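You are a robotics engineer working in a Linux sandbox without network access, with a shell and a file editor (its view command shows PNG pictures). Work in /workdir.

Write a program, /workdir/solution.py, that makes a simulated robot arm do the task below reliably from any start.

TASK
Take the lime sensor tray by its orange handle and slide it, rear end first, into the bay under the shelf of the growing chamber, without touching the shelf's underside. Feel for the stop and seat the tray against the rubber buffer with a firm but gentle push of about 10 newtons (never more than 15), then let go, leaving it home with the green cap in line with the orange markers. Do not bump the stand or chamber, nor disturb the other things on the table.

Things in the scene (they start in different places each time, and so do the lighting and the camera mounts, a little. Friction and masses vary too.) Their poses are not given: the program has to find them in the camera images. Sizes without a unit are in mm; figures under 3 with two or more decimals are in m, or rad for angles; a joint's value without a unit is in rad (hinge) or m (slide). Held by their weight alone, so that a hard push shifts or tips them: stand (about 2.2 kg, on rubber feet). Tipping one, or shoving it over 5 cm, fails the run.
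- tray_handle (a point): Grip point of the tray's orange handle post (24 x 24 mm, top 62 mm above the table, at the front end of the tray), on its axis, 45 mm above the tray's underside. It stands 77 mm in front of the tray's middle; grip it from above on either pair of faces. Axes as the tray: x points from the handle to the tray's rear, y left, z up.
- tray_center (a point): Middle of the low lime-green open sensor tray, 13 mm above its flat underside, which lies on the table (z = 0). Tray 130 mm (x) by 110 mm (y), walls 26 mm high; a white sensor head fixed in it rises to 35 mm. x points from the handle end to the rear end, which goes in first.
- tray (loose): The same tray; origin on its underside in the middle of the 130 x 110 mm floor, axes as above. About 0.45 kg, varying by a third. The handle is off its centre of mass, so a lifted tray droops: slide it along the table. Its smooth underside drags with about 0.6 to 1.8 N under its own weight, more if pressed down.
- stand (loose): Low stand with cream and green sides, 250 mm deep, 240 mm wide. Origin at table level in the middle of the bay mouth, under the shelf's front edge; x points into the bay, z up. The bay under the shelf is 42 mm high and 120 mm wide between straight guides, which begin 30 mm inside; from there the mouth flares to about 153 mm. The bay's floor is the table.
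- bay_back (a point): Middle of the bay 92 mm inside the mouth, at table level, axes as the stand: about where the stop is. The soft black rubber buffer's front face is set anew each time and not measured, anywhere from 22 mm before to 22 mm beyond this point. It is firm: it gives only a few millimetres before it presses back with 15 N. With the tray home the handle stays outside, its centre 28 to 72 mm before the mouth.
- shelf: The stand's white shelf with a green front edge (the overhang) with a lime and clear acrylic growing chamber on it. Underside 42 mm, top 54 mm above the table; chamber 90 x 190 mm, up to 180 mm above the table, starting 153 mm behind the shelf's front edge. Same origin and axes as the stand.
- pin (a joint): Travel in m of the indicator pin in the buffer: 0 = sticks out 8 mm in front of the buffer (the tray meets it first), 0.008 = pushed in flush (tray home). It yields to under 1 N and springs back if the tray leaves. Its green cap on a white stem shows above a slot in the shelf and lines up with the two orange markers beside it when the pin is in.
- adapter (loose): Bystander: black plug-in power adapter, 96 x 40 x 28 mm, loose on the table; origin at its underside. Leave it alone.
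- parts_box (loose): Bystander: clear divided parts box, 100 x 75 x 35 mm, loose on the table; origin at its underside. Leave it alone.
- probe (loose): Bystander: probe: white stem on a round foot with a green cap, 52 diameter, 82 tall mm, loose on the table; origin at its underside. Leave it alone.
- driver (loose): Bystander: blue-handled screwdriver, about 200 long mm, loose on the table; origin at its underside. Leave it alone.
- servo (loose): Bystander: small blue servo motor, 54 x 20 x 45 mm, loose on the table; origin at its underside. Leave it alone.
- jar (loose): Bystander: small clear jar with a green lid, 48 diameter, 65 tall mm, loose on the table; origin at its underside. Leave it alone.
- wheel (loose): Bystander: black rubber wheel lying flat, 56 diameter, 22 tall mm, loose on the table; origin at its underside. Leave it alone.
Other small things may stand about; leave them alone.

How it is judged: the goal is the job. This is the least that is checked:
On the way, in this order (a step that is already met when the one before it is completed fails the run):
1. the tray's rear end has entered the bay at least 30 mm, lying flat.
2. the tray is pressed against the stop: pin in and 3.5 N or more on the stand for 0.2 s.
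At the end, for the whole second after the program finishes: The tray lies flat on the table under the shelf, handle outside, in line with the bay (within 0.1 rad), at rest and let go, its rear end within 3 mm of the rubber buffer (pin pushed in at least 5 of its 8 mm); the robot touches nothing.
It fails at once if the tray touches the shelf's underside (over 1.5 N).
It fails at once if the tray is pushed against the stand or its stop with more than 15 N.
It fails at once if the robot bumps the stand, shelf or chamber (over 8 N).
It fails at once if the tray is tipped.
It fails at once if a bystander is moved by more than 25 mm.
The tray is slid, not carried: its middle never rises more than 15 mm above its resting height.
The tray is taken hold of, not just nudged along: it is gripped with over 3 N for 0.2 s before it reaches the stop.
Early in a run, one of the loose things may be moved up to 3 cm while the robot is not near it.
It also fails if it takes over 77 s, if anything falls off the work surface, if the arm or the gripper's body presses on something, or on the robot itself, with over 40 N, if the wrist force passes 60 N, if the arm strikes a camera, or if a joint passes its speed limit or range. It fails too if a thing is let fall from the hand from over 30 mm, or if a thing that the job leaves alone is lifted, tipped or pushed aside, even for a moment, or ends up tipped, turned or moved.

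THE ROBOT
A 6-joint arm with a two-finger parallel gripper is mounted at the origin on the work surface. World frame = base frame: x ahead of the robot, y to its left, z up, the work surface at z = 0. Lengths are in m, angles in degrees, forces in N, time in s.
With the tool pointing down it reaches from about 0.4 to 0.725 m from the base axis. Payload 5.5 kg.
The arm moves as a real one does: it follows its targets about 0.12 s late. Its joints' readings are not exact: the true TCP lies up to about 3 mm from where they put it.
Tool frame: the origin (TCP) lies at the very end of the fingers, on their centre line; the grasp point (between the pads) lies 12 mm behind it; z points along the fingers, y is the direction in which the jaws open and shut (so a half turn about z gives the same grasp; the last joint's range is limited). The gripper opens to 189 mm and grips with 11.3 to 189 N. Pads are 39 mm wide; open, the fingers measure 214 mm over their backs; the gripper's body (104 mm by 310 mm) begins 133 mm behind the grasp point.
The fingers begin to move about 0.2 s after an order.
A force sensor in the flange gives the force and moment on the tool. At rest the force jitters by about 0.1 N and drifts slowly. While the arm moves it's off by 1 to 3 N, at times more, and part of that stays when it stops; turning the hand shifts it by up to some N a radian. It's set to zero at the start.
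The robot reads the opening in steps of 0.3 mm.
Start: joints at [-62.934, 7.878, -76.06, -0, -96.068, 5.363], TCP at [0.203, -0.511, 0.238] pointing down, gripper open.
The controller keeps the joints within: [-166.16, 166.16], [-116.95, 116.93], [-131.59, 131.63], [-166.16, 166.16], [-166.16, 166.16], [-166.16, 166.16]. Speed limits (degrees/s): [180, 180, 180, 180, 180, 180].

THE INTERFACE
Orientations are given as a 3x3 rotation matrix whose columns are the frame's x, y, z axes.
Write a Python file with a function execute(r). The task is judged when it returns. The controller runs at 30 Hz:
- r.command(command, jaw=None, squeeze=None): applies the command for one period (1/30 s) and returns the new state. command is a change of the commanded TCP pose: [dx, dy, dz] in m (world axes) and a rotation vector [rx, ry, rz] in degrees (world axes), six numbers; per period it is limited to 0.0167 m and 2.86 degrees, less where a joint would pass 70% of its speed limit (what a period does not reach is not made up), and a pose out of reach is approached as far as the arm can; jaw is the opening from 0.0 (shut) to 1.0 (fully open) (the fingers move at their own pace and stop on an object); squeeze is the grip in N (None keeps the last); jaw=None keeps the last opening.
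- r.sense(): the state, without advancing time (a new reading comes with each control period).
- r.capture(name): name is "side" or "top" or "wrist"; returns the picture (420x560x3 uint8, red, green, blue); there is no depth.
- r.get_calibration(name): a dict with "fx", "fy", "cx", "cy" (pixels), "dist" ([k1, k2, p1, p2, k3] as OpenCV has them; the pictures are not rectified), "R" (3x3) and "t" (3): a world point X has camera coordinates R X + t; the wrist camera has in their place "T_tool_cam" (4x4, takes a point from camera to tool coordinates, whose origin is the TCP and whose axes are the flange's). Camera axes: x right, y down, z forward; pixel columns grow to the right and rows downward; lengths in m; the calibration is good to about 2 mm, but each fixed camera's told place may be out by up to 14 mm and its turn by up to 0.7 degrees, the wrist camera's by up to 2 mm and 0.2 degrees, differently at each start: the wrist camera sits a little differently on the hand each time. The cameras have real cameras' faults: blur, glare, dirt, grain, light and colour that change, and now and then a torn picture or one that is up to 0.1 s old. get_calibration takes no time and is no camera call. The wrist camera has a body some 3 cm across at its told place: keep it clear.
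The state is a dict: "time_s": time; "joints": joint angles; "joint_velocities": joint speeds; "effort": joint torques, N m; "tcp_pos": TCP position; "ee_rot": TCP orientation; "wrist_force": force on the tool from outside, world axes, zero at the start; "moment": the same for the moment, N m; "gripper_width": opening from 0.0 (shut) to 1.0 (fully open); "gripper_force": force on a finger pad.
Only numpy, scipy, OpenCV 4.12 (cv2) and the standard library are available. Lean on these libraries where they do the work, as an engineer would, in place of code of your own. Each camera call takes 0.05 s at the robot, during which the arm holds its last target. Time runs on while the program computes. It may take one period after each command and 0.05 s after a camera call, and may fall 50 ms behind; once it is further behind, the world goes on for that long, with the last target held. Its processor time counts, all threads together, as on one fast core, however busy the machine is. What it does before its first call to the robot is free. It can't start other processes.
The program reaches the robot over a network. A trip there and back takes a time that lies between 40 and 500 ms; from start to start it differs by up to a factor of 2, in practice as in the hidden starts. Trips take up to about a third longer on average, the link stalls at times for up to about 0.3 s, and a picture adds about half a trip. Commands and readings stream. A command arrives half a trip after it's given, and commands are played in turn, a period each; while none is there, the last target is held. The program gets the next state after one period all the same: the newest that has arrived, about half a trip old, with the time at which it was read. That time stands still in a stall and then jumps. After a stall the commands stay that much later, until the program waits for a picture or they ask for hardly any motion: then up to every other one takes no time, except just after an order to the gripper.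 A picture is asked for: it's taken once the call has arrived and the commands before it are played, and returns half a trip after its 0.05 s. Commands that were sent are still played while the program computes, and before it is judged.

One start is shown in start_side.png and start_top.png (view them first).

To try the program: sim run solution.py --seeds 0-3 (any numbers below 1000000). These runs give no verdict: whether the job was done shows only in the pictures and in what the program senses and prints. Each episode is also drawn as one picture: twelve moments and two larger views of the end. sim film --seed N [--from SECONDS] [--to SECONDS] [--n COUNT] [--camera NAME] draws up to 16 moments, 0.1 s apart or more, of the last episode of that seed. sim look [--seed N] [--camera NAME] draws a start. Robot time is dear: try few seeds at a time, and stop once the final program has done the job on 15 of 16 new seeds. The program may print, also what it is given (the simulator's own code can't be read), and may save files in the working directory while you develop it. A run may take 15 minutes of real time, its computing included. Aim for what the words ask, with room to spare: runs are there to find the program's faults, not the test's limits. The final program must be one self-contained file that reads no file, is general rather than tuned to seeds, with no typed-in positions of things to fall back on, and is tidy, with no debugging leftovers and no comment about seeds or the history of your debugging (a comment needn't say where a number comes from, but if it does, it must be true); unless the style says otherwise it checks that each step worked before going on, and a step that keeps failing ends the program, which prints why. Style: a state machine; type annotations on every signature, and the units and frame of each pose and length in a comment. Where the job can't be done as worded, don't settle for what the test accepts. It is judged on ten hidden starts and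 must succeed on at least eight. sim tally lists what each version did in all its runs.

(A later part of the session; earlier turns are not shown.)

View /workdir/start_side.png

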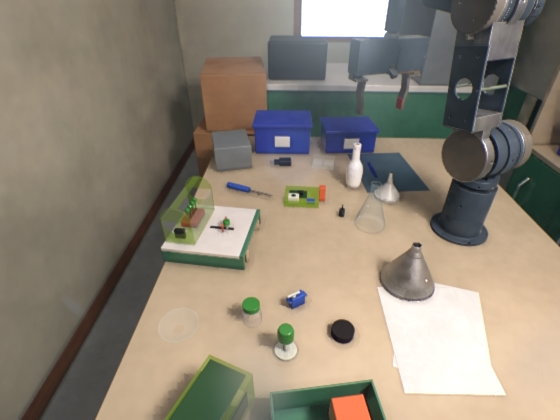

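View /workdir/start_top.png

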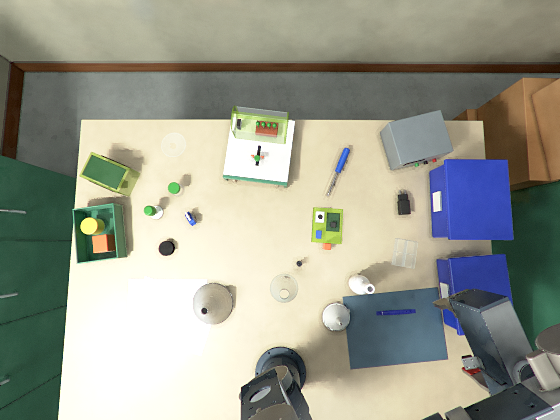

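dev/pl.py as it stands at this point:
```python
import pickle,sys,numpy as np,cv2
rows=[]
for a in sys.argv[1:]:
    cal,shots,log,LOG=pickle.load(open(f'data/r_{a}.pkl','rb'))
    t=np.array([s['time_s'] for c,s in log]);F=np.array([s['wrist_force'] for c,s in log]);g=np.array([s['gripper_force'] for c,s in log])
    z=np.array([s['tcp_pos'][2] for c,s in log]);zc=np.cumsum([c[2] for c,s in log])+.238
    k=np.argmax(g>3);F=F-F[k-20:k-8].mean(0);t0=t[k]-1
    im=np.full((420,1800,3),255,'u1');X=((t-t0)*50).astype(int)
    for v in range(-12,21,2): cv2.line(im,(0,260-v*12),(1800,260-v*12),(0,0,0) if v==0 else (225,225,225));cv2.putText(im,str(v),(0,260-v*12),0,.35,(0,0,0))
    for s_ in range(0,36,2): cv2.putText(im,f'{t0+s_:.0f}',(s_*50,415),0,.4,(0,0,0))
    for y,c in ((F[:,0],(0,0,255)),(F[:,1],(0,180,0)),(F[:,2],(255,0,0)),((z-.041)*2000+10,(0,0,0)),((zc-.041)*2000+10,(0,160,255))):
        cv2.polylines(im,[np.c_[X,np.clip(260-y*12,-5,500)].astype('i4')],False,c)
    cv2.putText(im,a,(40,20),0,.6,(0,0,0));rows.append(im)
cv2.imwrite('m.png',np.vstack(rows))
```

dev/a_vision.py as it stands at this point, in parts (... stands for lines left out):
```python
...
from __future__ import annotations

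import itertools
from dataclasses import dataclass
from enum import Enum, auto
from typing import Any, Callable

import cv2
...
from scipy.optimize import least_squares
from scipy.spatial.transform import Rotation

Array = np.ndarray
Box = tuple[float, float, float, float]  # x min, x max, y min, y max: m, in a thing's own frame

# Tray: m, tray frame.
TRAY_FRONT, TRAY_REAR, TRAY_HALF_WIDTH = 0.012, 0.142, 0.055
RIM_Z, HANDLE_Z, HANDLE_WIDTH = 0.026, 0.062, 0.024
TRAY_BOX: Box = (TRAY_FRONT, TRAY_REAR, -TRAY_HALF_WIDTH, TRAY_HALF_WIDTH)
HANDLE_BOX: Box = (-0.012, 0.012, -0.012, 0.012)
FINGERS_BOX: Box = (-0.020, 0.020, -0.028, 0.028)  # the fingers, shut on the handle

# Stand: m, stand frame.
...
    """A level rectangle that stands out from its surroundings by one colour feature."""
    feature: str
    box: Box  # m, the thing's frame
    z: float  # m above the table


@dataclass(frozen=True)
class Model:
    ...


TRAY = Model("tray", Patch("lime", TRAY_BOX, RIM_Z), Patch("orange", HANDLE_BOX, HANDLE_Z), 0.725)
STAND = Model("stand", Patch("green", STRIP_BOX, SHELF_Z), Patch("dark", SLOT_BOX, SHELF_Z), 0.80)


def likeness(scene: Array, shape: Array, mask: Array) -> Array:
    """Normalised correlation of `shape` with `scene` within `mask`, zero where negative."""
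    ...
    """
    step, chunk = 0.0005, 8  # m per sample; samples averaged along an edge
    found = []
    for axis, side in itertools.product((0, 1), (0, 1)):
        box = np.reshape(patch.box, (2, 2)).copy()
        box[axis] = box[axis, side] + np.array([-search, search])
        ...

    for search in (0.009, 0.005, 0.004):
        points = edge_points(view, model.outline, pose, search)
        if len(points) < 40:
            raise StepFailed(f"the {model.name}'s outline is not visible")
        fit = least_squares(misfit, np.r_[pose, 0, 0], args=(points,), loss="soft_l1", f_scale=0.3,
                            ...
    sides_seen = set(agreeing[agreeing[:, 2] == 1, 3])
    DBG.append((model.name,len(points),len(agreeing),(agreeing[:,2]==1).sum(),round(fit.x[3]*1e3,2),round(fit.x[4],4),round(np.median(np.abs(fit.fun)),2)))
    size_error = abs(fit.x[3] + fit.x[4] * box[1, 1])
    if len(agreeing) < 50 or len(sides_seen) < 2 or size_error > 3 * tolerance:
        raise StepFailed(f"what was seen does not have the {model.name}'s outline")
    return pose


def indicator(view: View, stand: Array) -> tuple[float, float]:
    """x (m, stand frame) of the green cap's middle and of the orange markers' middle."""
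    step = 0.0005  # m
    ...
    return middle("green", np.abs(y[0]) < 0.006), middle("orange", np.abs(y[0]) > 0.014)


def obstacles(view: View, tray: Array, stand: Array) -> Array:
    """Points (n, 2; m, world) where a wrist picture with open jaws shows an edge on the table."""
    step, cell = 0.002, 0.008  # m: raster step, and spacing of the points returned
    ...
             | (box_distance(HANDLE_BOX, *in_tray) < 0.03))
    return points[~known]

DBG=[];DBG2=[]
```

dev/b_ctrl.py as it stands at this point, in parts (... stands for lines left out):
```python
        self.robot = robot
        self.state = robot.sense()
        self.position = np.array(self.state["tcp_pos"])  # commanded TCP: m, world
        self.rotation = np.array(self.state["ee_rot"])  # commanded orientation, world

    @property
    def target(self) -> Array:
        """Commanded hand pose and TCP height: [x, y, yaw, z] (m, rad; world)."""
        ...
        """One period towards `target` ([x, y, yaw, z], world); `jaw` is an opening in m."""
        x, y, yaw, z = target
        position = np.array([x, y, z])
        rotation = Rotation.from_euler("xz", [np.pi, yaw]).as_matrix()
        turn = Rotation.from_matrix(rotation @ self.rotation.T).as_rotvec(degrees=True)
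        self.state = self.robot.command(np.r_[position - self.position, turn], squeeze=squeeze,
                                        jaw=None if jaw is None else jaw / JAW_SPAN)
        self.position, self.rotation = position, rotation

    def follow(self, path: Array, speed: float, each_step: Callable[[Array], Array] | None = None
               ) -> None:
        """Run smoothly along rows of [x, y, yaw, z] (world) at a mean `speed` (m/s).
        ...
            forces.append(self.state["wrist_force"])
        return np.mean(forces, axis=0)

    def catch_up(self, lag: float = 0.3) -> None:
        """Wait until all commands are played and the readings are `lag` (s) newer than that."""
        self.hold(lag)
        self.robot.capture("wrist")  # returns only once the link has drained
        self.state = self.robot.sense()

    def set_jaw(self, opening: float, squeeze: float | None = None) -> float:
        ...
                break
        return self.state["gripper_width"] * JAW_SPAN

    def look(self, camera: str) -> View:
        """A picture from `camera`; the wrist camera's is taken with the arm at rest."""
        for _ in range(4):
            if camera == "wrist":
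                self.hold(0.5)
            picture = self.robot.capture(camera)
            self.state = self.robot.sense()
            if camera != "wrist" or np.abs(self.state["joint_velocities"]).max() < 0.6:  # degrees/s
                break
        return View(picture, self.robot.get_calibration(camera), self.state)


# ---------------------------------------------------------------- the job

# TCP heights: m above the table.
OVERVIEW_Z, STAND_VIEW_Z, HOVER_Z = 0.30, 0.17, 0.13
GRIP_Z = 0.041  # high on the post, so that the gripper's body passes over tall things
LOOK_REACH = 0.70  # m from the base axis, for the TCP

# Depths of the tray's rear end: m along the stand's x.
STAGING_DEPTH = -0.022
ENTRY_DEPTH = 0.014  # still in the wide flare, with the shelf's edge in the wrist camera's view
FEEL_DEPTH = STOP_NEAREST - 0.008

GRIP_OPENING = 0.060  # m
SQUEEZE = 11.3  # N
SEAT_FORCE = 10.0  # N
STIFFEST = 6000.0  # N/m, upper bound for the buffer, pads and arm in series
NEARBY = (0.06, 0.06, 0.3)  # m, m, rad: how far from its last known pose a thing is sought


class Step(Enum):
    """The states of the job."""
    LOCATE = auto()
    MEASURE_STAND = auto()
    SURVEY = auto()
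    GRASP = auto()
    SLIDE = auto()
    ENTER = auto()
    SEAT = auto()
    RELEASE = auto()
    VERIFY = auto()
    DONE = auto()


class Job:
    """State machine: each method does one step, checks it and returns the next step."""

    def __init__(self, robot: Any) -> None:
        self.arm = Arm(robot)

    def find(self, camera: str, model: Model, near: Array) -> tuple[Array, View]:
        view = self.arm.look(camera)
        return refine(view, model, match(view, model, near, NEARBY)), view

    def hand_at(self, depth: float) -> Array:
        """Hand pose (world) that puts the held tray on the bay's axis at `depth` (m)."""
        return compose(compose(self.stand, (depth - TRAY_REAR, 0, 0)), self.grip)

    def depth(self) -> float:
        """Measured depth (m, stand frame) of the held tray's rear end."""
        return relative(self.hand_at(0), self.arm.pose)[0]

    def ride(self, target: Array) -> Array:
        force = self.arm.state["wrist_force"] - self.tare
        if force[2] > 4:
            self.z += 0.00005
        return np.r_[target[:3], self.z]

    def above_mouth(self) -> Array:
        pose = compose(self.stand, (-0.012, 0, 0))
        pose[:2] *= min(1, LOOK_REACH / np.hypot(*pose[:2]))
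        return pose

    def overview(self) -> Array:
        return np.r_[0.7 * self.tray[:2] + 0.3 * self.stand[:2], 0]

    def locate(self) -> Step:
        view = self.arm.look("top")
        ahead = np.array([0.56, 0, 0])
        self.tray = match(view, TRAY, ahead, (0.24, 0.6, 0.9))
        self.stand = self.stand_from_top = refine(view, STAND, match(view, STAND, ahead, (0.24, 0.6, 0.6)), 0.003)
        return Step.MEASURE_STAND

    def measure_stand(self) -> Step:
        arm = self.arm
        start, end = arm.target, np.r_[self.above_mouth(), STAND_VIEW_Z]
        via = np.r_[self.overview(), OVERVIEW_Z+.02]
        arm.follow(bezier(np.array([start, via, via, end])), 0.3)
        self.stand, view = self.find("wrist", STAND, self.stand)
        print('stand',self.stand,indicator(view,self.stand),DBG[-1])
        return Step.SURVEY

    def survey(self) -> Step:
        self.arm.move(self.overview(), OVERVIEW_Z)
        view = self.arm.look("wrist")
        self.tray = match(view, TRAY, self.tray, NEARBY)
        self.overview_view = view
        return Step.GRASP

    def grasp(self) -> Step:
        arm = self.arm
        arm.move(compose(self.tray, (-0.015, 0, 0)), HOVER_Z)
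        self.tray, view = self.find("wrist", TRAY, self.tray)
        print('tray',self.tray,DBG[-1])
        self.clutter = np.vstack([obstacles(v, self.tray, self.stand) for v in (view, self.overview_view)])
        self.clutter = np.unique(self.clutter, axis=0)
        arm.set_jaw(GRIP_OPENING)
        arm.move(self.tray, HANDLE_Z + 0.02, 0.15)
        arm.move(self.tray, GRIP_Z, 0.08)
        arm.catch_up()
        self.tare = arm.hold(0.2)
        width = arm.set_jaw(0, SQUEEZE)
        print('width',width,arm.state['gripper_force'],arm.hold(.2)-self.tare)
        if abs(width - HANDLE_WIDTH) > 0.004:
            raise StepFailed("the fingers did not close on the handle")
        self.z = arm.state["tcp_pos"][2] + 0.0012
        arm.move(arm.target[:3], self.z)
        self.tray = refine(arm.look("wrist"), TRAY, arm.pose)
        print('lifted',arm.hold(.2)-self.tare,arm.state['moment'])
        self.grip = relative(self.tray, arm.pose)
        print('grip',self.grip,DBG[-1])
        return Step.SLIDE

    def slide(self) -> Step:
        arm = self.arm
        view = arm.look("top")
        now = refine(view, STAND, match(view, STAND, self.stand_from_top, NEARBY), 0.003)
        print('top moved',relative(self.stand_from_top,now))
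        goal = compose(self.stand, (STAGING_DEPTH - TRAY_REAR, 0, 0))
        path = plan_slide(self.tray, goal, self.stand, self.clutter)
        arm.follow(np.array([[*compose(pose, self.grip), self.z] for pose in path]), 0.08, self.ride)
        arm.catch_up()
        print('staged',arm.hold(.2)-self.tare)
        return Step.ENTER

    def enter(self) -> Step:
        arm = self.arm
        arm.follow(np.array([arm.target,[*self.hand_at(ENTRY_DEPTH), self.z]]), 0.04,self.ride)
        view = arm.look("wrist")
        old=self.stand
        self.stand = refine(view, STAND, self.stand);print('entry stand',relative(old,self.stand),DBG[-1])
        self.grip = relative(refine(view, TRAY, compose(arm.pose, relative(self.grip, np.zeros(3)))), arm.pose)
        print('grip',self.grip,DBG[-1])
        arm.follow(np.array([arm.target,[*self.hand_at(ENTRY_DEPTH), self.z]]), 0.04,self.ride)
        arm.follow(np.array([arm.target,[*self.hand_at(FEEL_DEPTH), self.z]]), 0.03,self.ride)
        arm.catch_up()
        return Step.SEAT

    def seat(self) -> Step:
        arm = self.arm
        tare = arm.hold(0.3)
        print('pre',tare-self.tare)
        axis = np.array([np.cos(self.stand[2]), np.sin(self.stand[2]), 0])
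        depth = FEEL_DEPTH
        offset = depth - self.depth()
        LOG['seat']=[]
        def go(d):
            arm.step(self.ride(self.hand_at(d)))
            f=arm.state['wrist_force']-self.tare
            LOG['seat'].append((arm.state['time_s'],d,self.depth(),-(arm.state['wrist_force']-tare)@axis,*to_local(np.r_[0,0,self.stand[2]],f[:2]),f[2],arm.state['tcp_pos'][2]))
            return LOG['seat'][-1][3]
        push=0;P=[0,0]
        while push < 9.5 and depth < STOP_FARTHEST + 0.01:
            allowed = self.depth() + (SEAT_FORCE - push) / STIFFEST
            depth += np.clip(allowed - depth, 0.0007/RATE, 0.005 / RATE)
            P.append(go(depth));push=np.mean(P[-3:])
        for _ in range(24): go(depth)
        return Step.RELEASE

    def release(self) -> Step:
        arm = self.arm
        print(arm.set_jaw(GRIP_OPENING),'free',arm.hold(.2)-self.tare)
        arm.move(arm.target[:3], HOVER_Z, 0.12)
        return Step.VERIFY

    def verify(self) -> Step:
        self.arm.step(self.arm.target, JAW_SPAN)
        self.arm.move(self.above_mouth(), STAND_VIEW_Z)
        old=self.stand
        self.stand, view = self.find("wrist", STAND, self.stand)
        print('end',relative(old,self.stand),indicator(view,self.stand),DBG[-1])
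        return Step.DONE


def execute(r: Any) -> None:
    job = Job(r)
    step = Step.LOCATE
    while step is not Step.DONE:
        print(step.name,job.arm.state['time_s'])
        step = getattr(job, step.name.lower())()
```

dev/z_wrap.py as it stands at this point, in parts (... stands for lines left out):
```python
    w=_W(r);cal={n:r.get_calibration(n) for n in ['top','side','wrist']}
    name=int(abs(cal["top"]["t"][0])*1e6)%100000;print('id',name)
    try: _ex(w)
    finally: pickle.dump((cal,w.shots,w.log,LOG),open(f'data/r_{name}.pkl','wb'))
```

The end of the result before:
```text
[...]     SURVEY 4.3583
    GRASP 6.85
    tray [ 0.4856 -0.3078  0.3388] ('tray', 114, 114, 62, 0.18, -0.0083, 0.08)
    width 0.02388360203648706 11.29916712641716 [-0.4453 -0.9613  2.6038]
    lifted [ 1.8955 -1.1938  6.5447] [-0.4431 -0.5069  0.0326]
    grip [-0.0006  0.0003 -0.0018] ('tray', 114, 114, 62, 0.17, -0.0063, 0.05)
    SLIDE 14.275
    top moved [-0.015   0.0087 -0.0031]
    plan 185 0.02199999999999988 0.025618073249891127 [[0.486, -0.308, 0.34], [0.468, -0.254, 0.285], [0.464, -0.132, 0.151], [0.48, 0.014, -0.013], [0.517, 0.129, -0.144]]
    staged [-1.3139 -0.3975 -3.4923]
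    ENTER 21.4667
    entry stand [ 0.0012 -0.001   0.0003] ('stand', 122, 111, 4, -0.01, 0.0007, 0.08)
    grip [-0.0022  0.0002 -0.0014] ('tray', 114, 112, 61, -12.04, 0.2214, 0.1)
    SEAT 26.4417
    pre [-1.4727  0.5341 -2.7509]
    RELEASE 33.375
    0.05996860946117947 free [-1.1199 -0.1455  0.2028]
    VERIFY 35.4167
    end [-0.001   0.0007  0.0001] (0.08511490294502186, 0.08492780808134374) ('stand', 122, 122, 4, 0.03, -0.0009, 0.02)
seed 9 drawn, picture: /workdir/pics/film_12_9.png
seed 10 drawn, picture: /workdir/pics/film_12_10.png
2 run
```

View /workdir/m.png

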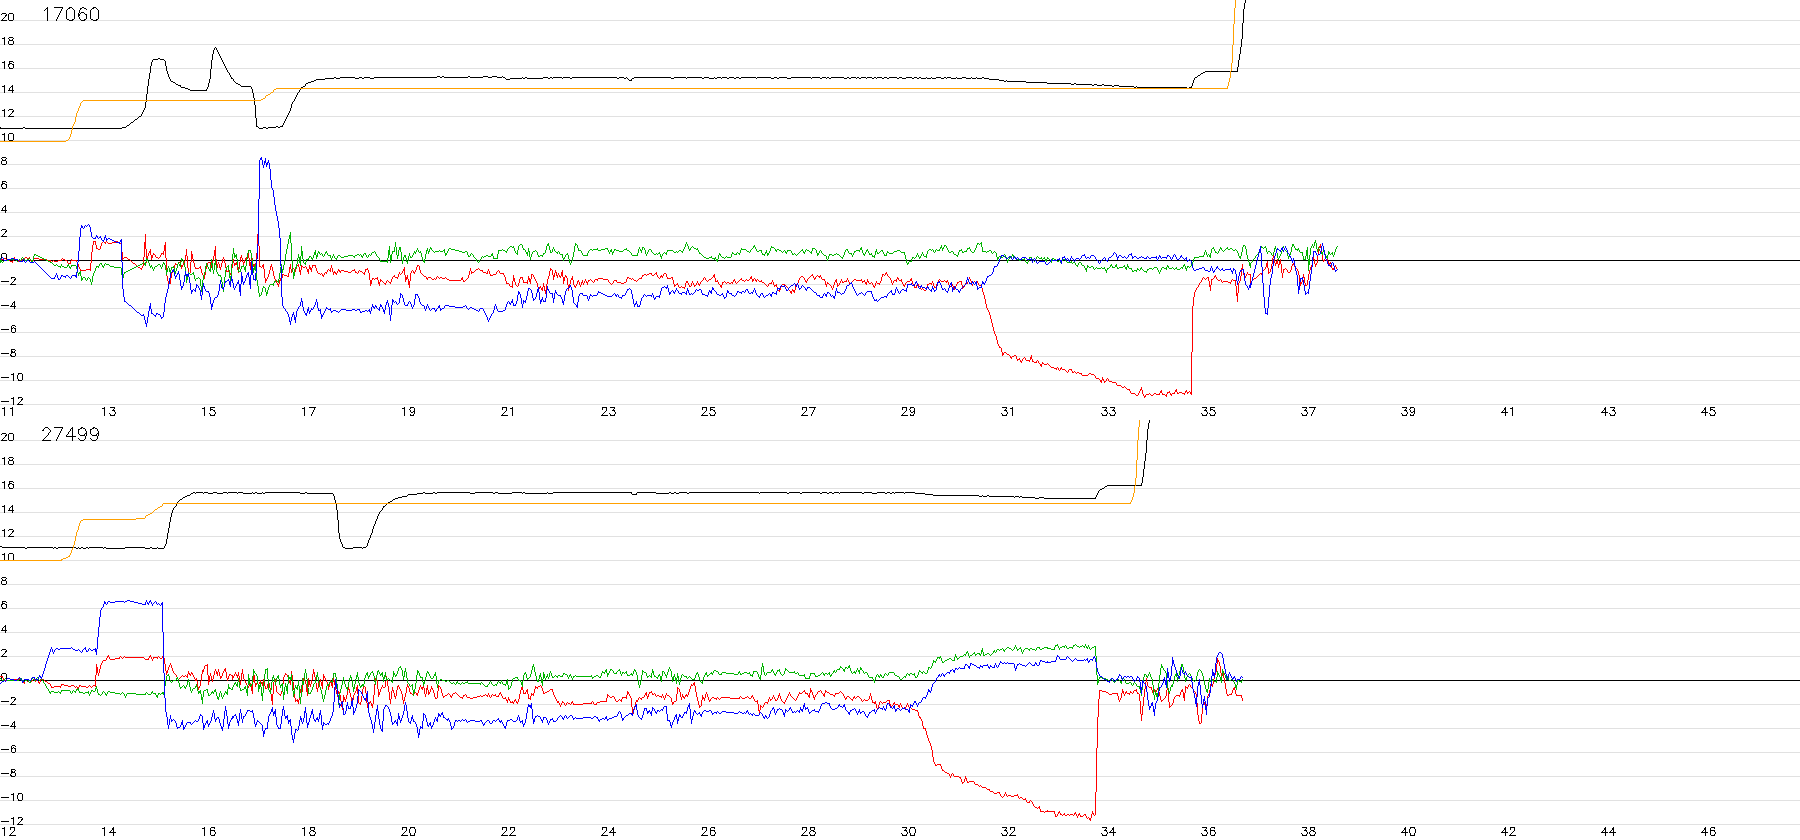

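```bash
cd /workdir; python3 - <<'E'
import re
v=open('dev/a_vision.py').read()
c=open('dev/b_ctrl.py').read()
s=v.replace("\nDBG=[];DBG2=[]\n","")+c[:c.index("# ---------------------------------------------------------------- the job")]
s="\n".join(l for l in s.split("\n") if "DBG" not in l)
def rep(a,b):
    global s
    assert s.count(a)==1,a
    s=s.replace(a,b)
rep("from dataclasses import dataclass\n","from dataclasses import dataclass, replace\n")
rep("from typing import Any, Callable","from typing import Any, Callable, TypeVar")
rep("Array = np.ndarray\n",'Array = np.ndarray\nT = TypeVar("T")\n')
rep("FINGERS_BOX: Box = (-0.020, 0.020,","FINGERS_BOX: Box = (-0.025, 0.015,")
rep("    z: float  # m above the table\n","    z: float  # m above the table\n    edges: tuple[tuple[int, int], ...] = ((0, 0), (0, 1), (1, 0), (1, 1))  # visible: (axis, side)\n")
rep("for axis, side in itertools.product((0, 1), (0, 1)):","for axis, side in patch.edges:")
rep('''SLOT_BOX, SHELF_Z), 0.80)
''','''SLOT_BOX, SHELF_Z), 0.80)
TRAY_IN_MOUTH = replace(TRAY, outline=replace(TRAY.outline, edges=((0, 0), (1, 0), (1, 1))))
''')
rep("    if len(agreeing) < 50 or len(sides_seen) < 2 or size_error > 3 * tolerance:",
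    "    if len(agreeing) < 0.7 * len(points) or len(sides_seen) < 2 or size_error > 3 * tolerance:")
rep("len(points) < 40","len(points) < 50")
a=s.index("def indicator");b=s.index("def obstacles")
s=s[:a]+'''def cap_offset(view: View, stand: Array) -> float:
    """How far (m along the stand's x) the green cap stands in front of the orange markers."""
    step = 0.0005  # m
    box = (0.045, 0.145, -0.025, 0.025)  # m, stand frame
    x, y = grid(box, step)

    def middle(feature: str, columns: Array) -> float:
        """Centroid (m along x) of the feature's peak within the given columns."""
        profile = view.plane(feature, stand, box, CAP_Z, step)[:, columns].mean(axis=1)
        profile -= np.median(profile)
        if profile.max() < 0.025:
            raise StepFailed("the cap or its markers are not visible")
        weight = np.maximum(profile - 0.4 * profile.max(), 0)
        return float(weight @ x[:, 0] / weight.sum())

    return middle("orange", np.abs(y[0]) > 0.014) - middle("green", np.abs(y[0]) < 0.006)


'''+s[b:]
rep('''        self.rotation = np.array(self.state["ee_rot"])  # commanded orientation, world
''','''        self.rotation = np.array(self.state["ee_rot"])  # commanded orientation, world
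        self.tilt = self.wanted_tilt = 0.0  # rad about the jaws' axis; positive dips the hand's +x
''')
rep('''        rotation = Rotation.from_euler("xz", [np.pi, yaw]).as_matrix()
''','''        self.tilt += np.clip(self.wanted_tilt - self.tilt, -0.03 / RATE, 0.03 / RATE)
        rotation = Rotation.from_euler("xyz", [np.pi, self.tilt, yaw]).as_matrix()
''')
a=s.index("    def follow(");b=s.index("    def hold(")
s=s[:a]+'''    def follow(self, path: Array, speed: float, send: Callable[[Array], None]) -> None:
        """Pass `send` smooth targets along rows of [x, y, yaw, z] (world), at `speed` (m/s)."""
        lengths = np.linalg.norm(np.diff(path, axis=0) * (1, 1, 0.3, 1), axis=1)
        way = np.r_[0, np.cumsum(lengths + 1e-9)]
        count = int(RATE * (0.4 + way[-1] / speed))
        for t in np.arange(1, count + 1) / count:
            along = way[-1] * t ** 3 * (10 - 15 * t + 6 * t ** 2)
            send(np.array([np.interp(along, way, column) for column in path.T]))

    def move(self, pose: Array, z: float, speed: float = 0.25) -> None:
        """Straight to the hand pose `pose` (world) at TCP height `z` (m), `speed` in m/s."""
        self.follow(np.array([self.target, [*pose, z]]), speed, self.step)

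'''+s[b:]
rep('''    def catch_up(self, lag: float = 0.3) -> None:
        """Wait until all commands are played and the readings are `lag` (s) newer than that."""
        self.hold(lag)
        self.robot.capture("wrist")  # returns only once the link has drained
''','''    def catch_up(self) -> None:
        """Wait until the arm has acted on all commands and the readings show it."""
        self.hold(0.3)
        self.robot.capture("wrist")  # returns only once the commands before it are played
''')
a=s.index("    def look(")
s=s[:a]+'''    def look(self, camera: str) -> View:
        """A picture from `camera`; the wrist camera's is taken with the arm at rest."""
        for _ in range(4):
            if camera == "wrist":
                self.hold(0.5)
            picture = self.robot.capture(camera)
            self.state = self.robot.sense()
            fastest = np.abs(self.state["joint_velocities"]).max()  # degrees/s
            if camera != "wrist" or fastest < 0.6:
                break
        return View(picture, self.robot.get_calibration(camera), self.state)

    def observe(self, camera: str, read: Callable[[View], T]) -> T:
        """What `read` makes of a picture; a picture it cannot read is retaken twice."""
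        for _ in range(2):
            try:
                return read(self.look(camera))
            except StepFailed:
                continue
        return read(self.look(camera))


# ---------------------------------------------------------------- the job

# TCP heights: m above the table.
OVERVIEW_Z, STAND_VIEW_Z, HOVER_Z = 0.30, 0.17, 0.13
GRIP_Z = 0.041  # high on the post, so that the gripper's body passes over tall things
HIGHEST_SLIDE_Z = 0.045
LOOK_REACH = 0.70  # m from the base axis, for the TCP

# Depths of the tray's rear end: m along the stand's x.
STAGING_DEPTH = -0.022
ENTRY_DEPTH = 0.018  # still in the wide flare, with the shelf's edge in the wrist camera's view
FEEL_DEPTH = STOP_NEAREST - 0.008
LAST_DEPTH = STOP_FARTHEST + 0.010

# Holding the tray. The arm's height wavers as its joints reverse, which would press a flat tray
# hard onto the table. So it crosses the table on its rear edge, with the handle just eased up.
GRIP_POSE = (-0.005, 0.0, 0.0)  # hand in the tray frame (m, m, rad): set back, clear of the shelf
GRIP_OPENING, LOOSE_OPENING = 0.060, 0.032  # m
SLIDE_SQUEEZE, PUSH_SQUEEZE = 11.3, 20.0  # N
HANDLE_EASE = 0.0012  # m
DRAG_TILT = 0.03  # rad

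SEAT_FORCE = 10.0  # N
STIFFEST = 6000.0  # N/m: assumed upper bound for the buffer, pads and arm in series
FEEL_SPEED, PRESS_SPEED = 0.006, 0.0008  # m/s
CAP_TOLERANCE = 0.002  # m

WORKSPACE = np.array([0.56, 0.0, 0.0])  # pose in the middle of the arm's reach, world
ANYWHERE = (0.24, 0.6, 0.9)  # m, m, rad: searched around WORKSPACE
NEARBY = (0.06, 0.06, 0.3)  # m, m, rad: searched around a thing's last known pose
MAX_TRIES = 3
LAST_START = 71.0  # s: no step begins later than this


class Step(Enum):
    """The states of the job."""
    LOCATE = auto()
    MEASURE_STAND = auto()
    SURVEY = auto()
    GRASP = auto()
    SLIDE = auto()
    ENTER = auto()
    SEAT = auto()
    RELEASE = auto()
    VERIFY = auto()
    REGRASP = auto()
    DONE = auto()


# Where the job resumes after a step has failed; the steps not listed are simply repeated.
RESUME_AT = {Step.GRASP: Step.SURVEY, Step.SLIDE: Step.MEASURE_STAND,
             Step.ENTER: Step.MEASURE_STAND, Step.SEAT: Step.MEASURE_STAND,
             Step.REGRASP: Step.VERIFY}


def find(view: View, model: Model, near: Array, tolerance: float = 0.001) -> Array:
    """World pose of a thing last seen at the world pose `near`; `tolerance` (m) as in refine."""
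    return refine(view, model, match(view, model, near, NEARBY), tolerance)


class Job:
    """State machine: each step's method does the step, checks it and returns the next step."""

    def __init__(self, robot: Any) -> None:
        self.arm = Arm(robot)
        self.holding = False
        self.top_stand: Array | None = None  # the stand's world pose as the top camera has it
        self.tray: Array  # world pose
        self.stand: Array  # world pose
        self.overview: View  # the table between them
        self.clutter: Array  # (n, 2), m, world
        self.grip: Array  # the hand's pose in the tray frame
        self.slide_z: float  # m, commanded TCP height while the tray is held
        self.tare: Array  # N, world: force reading with the hand free
        self.released_at: Array  # the hand's world pose when it let go of the seated tray
        self.shortfall: float  # m by which the cap is short of the markers

    def run(self) -> None:
        """Go through the steps until the job is done or one of them keeps failing."""
        step = Step.LOCATE
        tries = dict.fromkeys(Step, 0)
        while step is not Step.DONE:
            tries[step] += 1
            if tries[step] > MAX_TRIES or self.arm.state["time_s"] > LAST_START:
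                why = "it keeps failing" if tries[step] > MAX_TRIES else "time has run out"
                print(f"Stopped before {step.name}: {why}.")
                self.let_go()
                return
            try:
                step = getattr(self, step.name.lower())()
            except StepFailed as failure:
                print(f"{step.name} failed: {failure}.")
                if step in (Step.ENTER, Step.SEAT):
                    self.withdraw()
                self.let_go()
                step = RESUME_AT.get(step, step)
        print(f"The tray is home; the cap is {abs(self.shortfall) * 1e3:.1f} mm from the markers.")

    # ------------------------------------------------------------ steps

    def locate(self) -> Step:
        """Find the tray and the stand roughly with the top camera."""
        self.tray, rough = self.arm.observe("top", lambda view: (
            match(view, TRAY, WORKSPACE, ANYWHERE), match(view, STAND, WORKSPACE, ANYWHERE)))
        self.arm.move(np.r_[self.tray[:2], 0], OVERVIEW_Z)
        self.top_stand = self.stand_from_top(rough)
        self.stand = rough if self.top_stand is None else self.top_stand
        return Step.MEASURE_STAND

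    def measure_stand(self) -> Step:
        """Measure the stand's pose from close by."""
        self.arm.move(self.above_mouth(), STAND_VIEW_Z)
        self.stand = self.arm.observe("wrist", lambda view: find(view, STAND, self.stand))
        return Step.SURVEY

    def survey(self) -> Step:
        """Picture the table between the tray and the stand, and find the tray in that picture."""
        self.arm.move(np.r_[0.75 * self.tray[:2] + 0.25 * self.stand[:2], 0], OVERVIEW_Z)
        self.overview, self.tray = self.arm.observe(
            "wrist", lambda view: (view, match(view, TRAY, self.tray, NEARBY)))
        return Step.GRASP

    def grasp(self) -> Step:
        """Measure the tray and what lies around it from close by, then take its handle."""
        self.arm.move(compose(self.tray, (-0.015, 0, 0)), HOVER_Z)
        close_up, self.tray = self.arm.observe(
            "wrist", lambda view: (view, find(view, TRAY, self.tray)))
        seen = [obstacles(view, self.tray, self.stand) for view in (self.overview, close_up)]
        self.clutter = np.unique(np.vstack(seen), axis=0)
        self.take_handle(compose(self.tray, GRIP_POSE))
        self.measure_grip()
        return Step.SLIDE

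    def slide(self) -> Step:
        """Slide the tray around the other things until it stands in line before the bay."""
        self.check_stand_unmoved()
        staging = compose(self.stand, (STAGING_DEPTH - TRAY_REAR, 0, 0))
        start = self.held_tray(self.arm.target[:3])
        path = plan_slide(start, staging, self.stand, self.clutter)
        self.arm.wanted_tilt = DRAG_TILT
        self.drag([compose(pose, self.grip) for pose in path[1:]], 0.07, 15.0)
        self.measure_grip()
        if np.hypot(*relative(staging, self.held_tray(self.arm.pose))[:2]) > 0.006:
            raise StepFailed("the tray did not arrive before the bay")
        return Step.ENTER

    def enter(self) -> Step:
        """Put the rear end into the flare, let the tray lie flat, line it up and slide it in."""
        self.drag([self.hand_at(ENTRY_DEPTH)], 0.035, 15.0)
        self.arm.set_jaw(LOOSE_OPENING)
        self.close_on_handle()
        self.stand, tray = self.arm.observe("wrist", lambda view: (
            refine(view, STAND, self.stand),
            refine(view, TRAY_IN_MOUTH, self.held_tray(self.arm.pose))))
        self.grip = relative(tray, self.arm.pose)
        self.drag([self.hand_at(ENTRY_DEPTH + 0.007), self.hand_at(FEEL_DEPTH)], 0.025, 8.0)
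        return Step.SEAT

    def seat(self) -> Step:
        """Creep on until the buffer presses back with SEAT_FORCE on top of the tray's drag.

        Readings come late, so the target never leads the last measured position by more than the
        buffer could absorb below that force, except at the very slow PRESS_SPEED.
        """
        arm = self.arm
        arm.catch_up()
        at_rest = arm.hold(0.4)
        inward = np.array([np.cos(self.stand[2]), np.sin(self.stand[2]), 0])
        depth = self.depth(arm.target[:3])
        pushes = [0.0]
        while (push := np.mean(pushes[-3:])) < 0.97 * SEAT_FORCE:
            if self.depth(arm.pose) > LAST_DEPTH or depth > LAST_DEPTH + 0.004:
                raise StepFailed("no stop was felt")
            safe = self.depth(arm.pose) + (SEAT_FORCE - push) / STIFFEST
            depth += np.clip(safe - depth, PRESS_SPEED / RATE, FEEL_SPEED / RATE)
            self.ride(self.hand_at(depth), PUSH_SQUEEZE if max(pushes) > 3 else None)
            pushes.append((at_rest - arm.state["wrist_force"]) @ inward)
        arm.catch_up()
        push = (at_rest - arm.hold(0.3)) @ inward
        if push < 0.6 * SEAT_FORCE:
            raise StepFailed("the tray did not stay pressed against the stop")
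        print(f"Seated with {push:.1f} N, {self.depth(arm.pose) * 1e3:.0f} mm inside the bay.")
        return Step.RELEASE

    def release(self) -> Step:
        """Let go of the seated tray."""
        self.released_at = self.arm.pose
        self.let_go()
        if self.holding:
            raise StepFailed("the fingers did not open")
        return Step.VERIFY

    def verify(self) -> Step:
        """Look whether the cap is in line with the markers."""
        self.arm.move(self.above_mouth(), STAND_VIEW_Z)
        self.shortfall = self.arm.observe(
            "wrist", lambda view: cap_offset(view, find(view, STAND, self.stand)))
        if self.shortfall < CAP_TOLERANCE:
            return Step.DONE
        print(f"The cap is {self.shortfall * 1e3:.1f} mm short of the markers.")
        return Step.REGRASP

    def regrasp(self) -> Step:
        """Take the handle of a tray that is in the bay but not home."""
        pose = compose(self.released_at, (-self.shortfall - 0.003, 0, 0))
        self.arm.move(pose, HOVER_Z)
        self.take_handle(pose)
        return Step.SEAT

    # ------------------------------------------------------------ where things are

    def held_tray(self, hand: Array) -> Array:
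        """World pose of the held tray when the hand has the world pose `hand`."""
        return compose(hand, relative(self.grip, np.zeros(3)))

    def hand_at(self, depth: float) -> Array:
        """Hand pose (world) that puts the held tray on the bay's axis at `depth` (m)."""
        return compose(compose(self.stand, (depth - TRAY_REAR, 0, 0)), self.grip)

    def depth(self, hand: Array) -> float:
        """Depth (m, stand frame) of the held tray's rear end for the world hand pose `hand`."""
        return relative(self.stand, self.held_tray(hand))[0] + TRAY_REAR

    def above_mouth(self) -> Array:
        """Hand pose (world) from which the wrist camera sees the shelf's edge and the cap."""
        pose = compose(self.stand, (-0.012, 0, 0))
        pose[:2] *= min(1, LOOK_REACH / np.hypot(*pose[:2]))
        return pose

    def measure_grip(self) -> None:
        """Measure how the tray sits in the hand."""
        self.tray = self.arm.observe(
            "wrist", lambda view: refine(view, TRAY, self.held_tray(self.arm.pose)))
        self.grip = relative(self.tray, self.arm.pose)

    def stand_from_top(self, near: Array) -> Array | None:
        """The stand's world pose, sought around `near`, or None if the top camera cannot see it."""
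        try:
            return self.arm.observe("top", lambda view: find(view, STAND, near, 0.003))
        except StepFailed:
            return None

    def check_stand_unmoved(self) -> None:
        """Fail if the top camera shows that the stand was moved after it was measured."""
        before, self.top_stand = self.top_stand, None
        now = None if before is None else self.stand_from_top(before)
        if now is not None:
            shift = relative(before, now)
            if np.hypot(*shift[:2]) > 0.006 or abs(shift[2]) > 0.04:
                raise StepFailed("the stand has been moved")

    # ------------------------------------------------------------ handling the tray

    def take_handle(self, pose: Array) -> None:
        """From above, go down to the hand pose `pose` (world) and grip the handle."""
        self.arm.set_jaw(GRIP_OPENING)
        self.arm.move(pose, HANDLE_Z + 0.02, 0.15)
        self.arm.move(pose, GRIP_Z, 0.08)
        self.arm.catch_up()
        self.grip = np.array(GRIP_POSE)
        self.close_on_handle()
        self.slide_z = self.arm.state["tcp_pos"][2] + HANDLE_EASE

    def close_on_handle(self) -> None:
        """Zero the force reading, then shut the fingers and check that the handle is in them."""
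        self.tare = self.arm.hold(0.2)
        self.holding = True
        if abs(self.arm.set_jaw(0.0, SLIDE_SQUEEZE) - HANDLE_WIDTH) > 0.004:
            raise StepFailed("the fingers did not close on the handle")

    def ride(self, hand: Array, squeeze: float | None = None) -> None:
        """One period towards the world hand pose `hand`, rising if the tray is pressed down."""
        if (self.arm.state["wrist_force"] - self.tare)[2] > 4.0:
            self.slide_z = min(self.slide_z + 0.0008 / RATE, HIGHEST_SLIDE_Z)
        self.arm.step(np.r_[hand, self.slide_z], squeeze=squeeze)

    def drag(self, hands: list[Array], speed: float, limit: float) -> None:
        """Slide through the world hand poses `hands` at `speed` (m/s); fail beyond `limit` (N)."""
        def send(target: Array) -> None:
            """Send one target ([x, y, yaw, z], world) and check the sideways force."""
            self.ride(target[:3])
            if np.hypot(*(self.arm.state["wrist_force"] - self.tare)[:2]) > limit:
                raise StepFailed("the tray ran into something")

        poses = [self.arm.target[:3], *hands]
        self.arm.follow(np.array([[*pose, self.slide_z] for pose in poses]), speed, send)

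    def withdraw(self) -> None:
        """Pull the tray straight back out of the bay."""
        hand = self.arm.target[:3]
        self.drag([compose(hand, (STAGING_DEPTH - self.depth(hand), 0, 0))], 0.05, np.inf)

    def let_go(self) -> None:
        """If the tray is held: open the fingers and, once they are open, rise clear of it."""
        arm = self.arm
        if self.holding and arm.set_jaw(GRIP_OPENING) > LOOSE_OPENING:
            self.holding = False
            self.tray = self.held_tray(arm.pose)
            arm.move(compose(arm.target[:3], (-0.01, 0, 0)), HOVER_Z, 0.12)
            arm.wanted_tilt = 0.0
            arm.step(arm.target, JAW_SPAN)


def execute(r: Any) -> None:
    """Do the job with the robot `r`."""
    Job(r).run()
'''
open('solution.py','w').write(s)
E
cat > dev/z_wrap.py <<'E'

import pickle,os
LOG={}
np.set_printoptions(precision=4,suppress=True,linewidth=200,legacy='1.25')
_ex=execute
_plan=plan_slide
def plan_slide(start,goal,stand,clutter):
    b=_plan(start,goal,stand,clutter);LOG['plan']=(b,stand,clutter);print('  clear',clearances(b,clutter).min().round(4));return b
def _wrap(n):
    f=getattr(Job,n)
    def g(self):
        old=getattr(self,'stand',None)
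        out=f(self)
        print(' ',n,round(self.arm.state['time_s'],1),*({'locate':lambda:(self.tray,self.stand),'measure_stand':lambda:(self.stand,),'grasp':lambda:(self.tray,self.grip),'slide':lambda:(self.grip,self.slide_z),'enter':lambda:(self.grip,relative(old,self.stand),self.slide_z)}.get(n,lambda:())()))
        return out
    setattr(Job,n,g)
for _n in ('locate','measure_stand','grasp','slide','enter','seat'): _wrap(_n)
_obs=Arm.look
class _W:
    def __init__(s,r): s.r=r;s.log=[];s.shots=[]
    def command(s,c,jaw=None,squeeze=None):
        st=s.r.command(c,jaw=jaw,squeeze=squeeze);s.log.append((c,st));return st
    def sense(s): return s.r.sense()
    def get_calibration(s,n): return s.r.get_calibration(n)
    def capture(s,n):
        im=s.r.capture(n);s.shots.append((n,im,s.r.sense()));return im
def execute(r):
    w=_W(r);cal={n:r.get_calibration(n) for n in ['top','side','wrist']}
    name=int(abs(cal["top"]["t"][0])*1e6)%100000;print('id',name)
    try: _ex(w)
    finally: print('  shots',len(w.shots));pickle.dump((cal,w.shots,w.log,LOG),open(f'data/r_{name}.pkl','wb'))
E
cat solution.py dev/z_wrap.py > dev/try.py; sim run dev/try.py --seeds 8-11 | tee o.txt; python3 dev/pl.py $(awk '$1=="id"{print $2}' o.txt)
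```

View /workdir/m.png

```text
seed 8: ran (42.93 s, 1.14 s of it while the program computed)
  peaks (forces smoothed over 0.04 s; joint_speed as a share of its limit): {'wrist_N': 19.94, 'joint_speed': 0.23}
  printed:
    id 38119
      locate 3.3 [ 0.512 -0.244 -0.15 ] [0.6615 0.1714 0.1114]
      measure_stand 6.3 [0.6557 0.1781 0.109 ]
      grasp 15.3 [ 0.5063 -0.2234 -0.1273] [-0.0055  0.0008 -0.0054]
      clear 0.0054
      slide 22.6 [-0.0052  0.0006  0.0046] 0.04342709705975784
      enter 28.6 [-0.0049  0.0009  0.0003] [ 0.0016 -0.0008  0.0016] 0.04430709705975788
    Seated with 10.2 N, 92 mm inside the bay.
      seat 37.6
    The tray is home; the cap is 0.1 mm from the markers.
      shots 19
seed 9: ran (40.5 s, 0.88 s of it while the program computed)
  peaks (forces smoothed over 0.04 s; joint_speed as a share of its limit): {'wrist_N': 22.77, 'joint_speed': 0.27}
  printed:
    id 17060
      locate 3.2 [ 0.464 -0.156 -0.225] [0.6668 0.1164 0.1092]
      measure_stand 5.7 [0.6507 0.1101 0.1088]
      grasp 14.5 [ 0.435  -0.1501 -0.1644] [-0.0054  0.0027 -0.0179]
      clear 0.0155
      slide 19.6 [-0.0044  0.0025  0.0011] 0.04391023154676228
      enter 25.4 [-0.0042  0.0026 -0.001 ] [ 0.0015 -0.0008  0.0011] 0.04457689821342898
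    Seated with 9.8 N, 97 mm inside the bay.
      seat 35.2
    The tray is home; the cap is 0.5 mm from the markers.
      shots 19
seed 10: ran (54.99 s, 1.27 s of it while the program computed)
  peaks (forces smoothed over 0.04 s; joint_speed as a share of its limit): {'wrist_N': 21.0, 'joint_speed': 0.32}
  printed:
    id 27499
      locate 3.0 [ 0.484 -0.3    0.3  ] [ 0.696   0.0945 -0.1462]
      measure_stand 6.0 [ 0.6791  0.105  -0.1435]
      grasp 15.3 [ 0.4862 -0.308   0.3399] [-0.0053  0.0002 -0.0015]
    SLIDE failed: the stand has been moved.
      measure_stand 20.5 [ 0.6791  0.1048 -0.1432]
      grasp 29.6 [ 0.4863 -0.3082  0.341 ] [-0.0055  0.0002 -0.0015]
      clear 0.0234
      slide 37.7 [-0.0049  0.0001 -0.0001] 0.043602997811891676
      enter 43.5 [-0.0046  0.0003 -0.0018] [ 0.0013 -0.0007 -0.0015] 0.04378966447855835
    Seated with 10.2 N, 78 mm inside the bay.
      seat 49.6
    The tray is home; the cap is 1.3 mm from the markers.
      shots 27
seed 11: ran (42.53 s, 1.01 s of it while the program computed)
  peaks (forces smoothed over 0.04 s; joint_speed as a share of its limit): {'wrist_N': 23.23, 'joint_speed': 0.23}
  printed:
    id 12268
      locate 3.1 [ 0.448 -0.148 -0.375] [ 0.6314  0.1234 -0.1867]
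      measure_stand 5.7 [ 0.6425  0.1238 -0.1939]
      grasp 14.7 [ 0.4609 -0.1758 -0.3547] [-0.0056  0.0025 -0.0188]
      clear 0.0067
      slide 21.3 [-0.0051  0.0022  0.0015] 0.04400977030122404
      enter 27.1 [-0.0044  0.0025 -0.0035] [ 0.0011 -0.0003  0.0019] 0.044623103634557404
    Seated with 9.9 N, 102 mm inside the bay.
      seat 37.3
    The tray is home; the cap is 0.4 mm from the markers.
      shots 19
seed 8 drawn, picture: /workdir/pics/film_16_8.png
seed 9 drawn, picture: /workdir/pics/film_16_9.png
seed 10 drawn, picture: /workdir/pics/film_16_10.png
seed 11 drawn, picture: /workdir/pics/film_16_11.png
4 run
```

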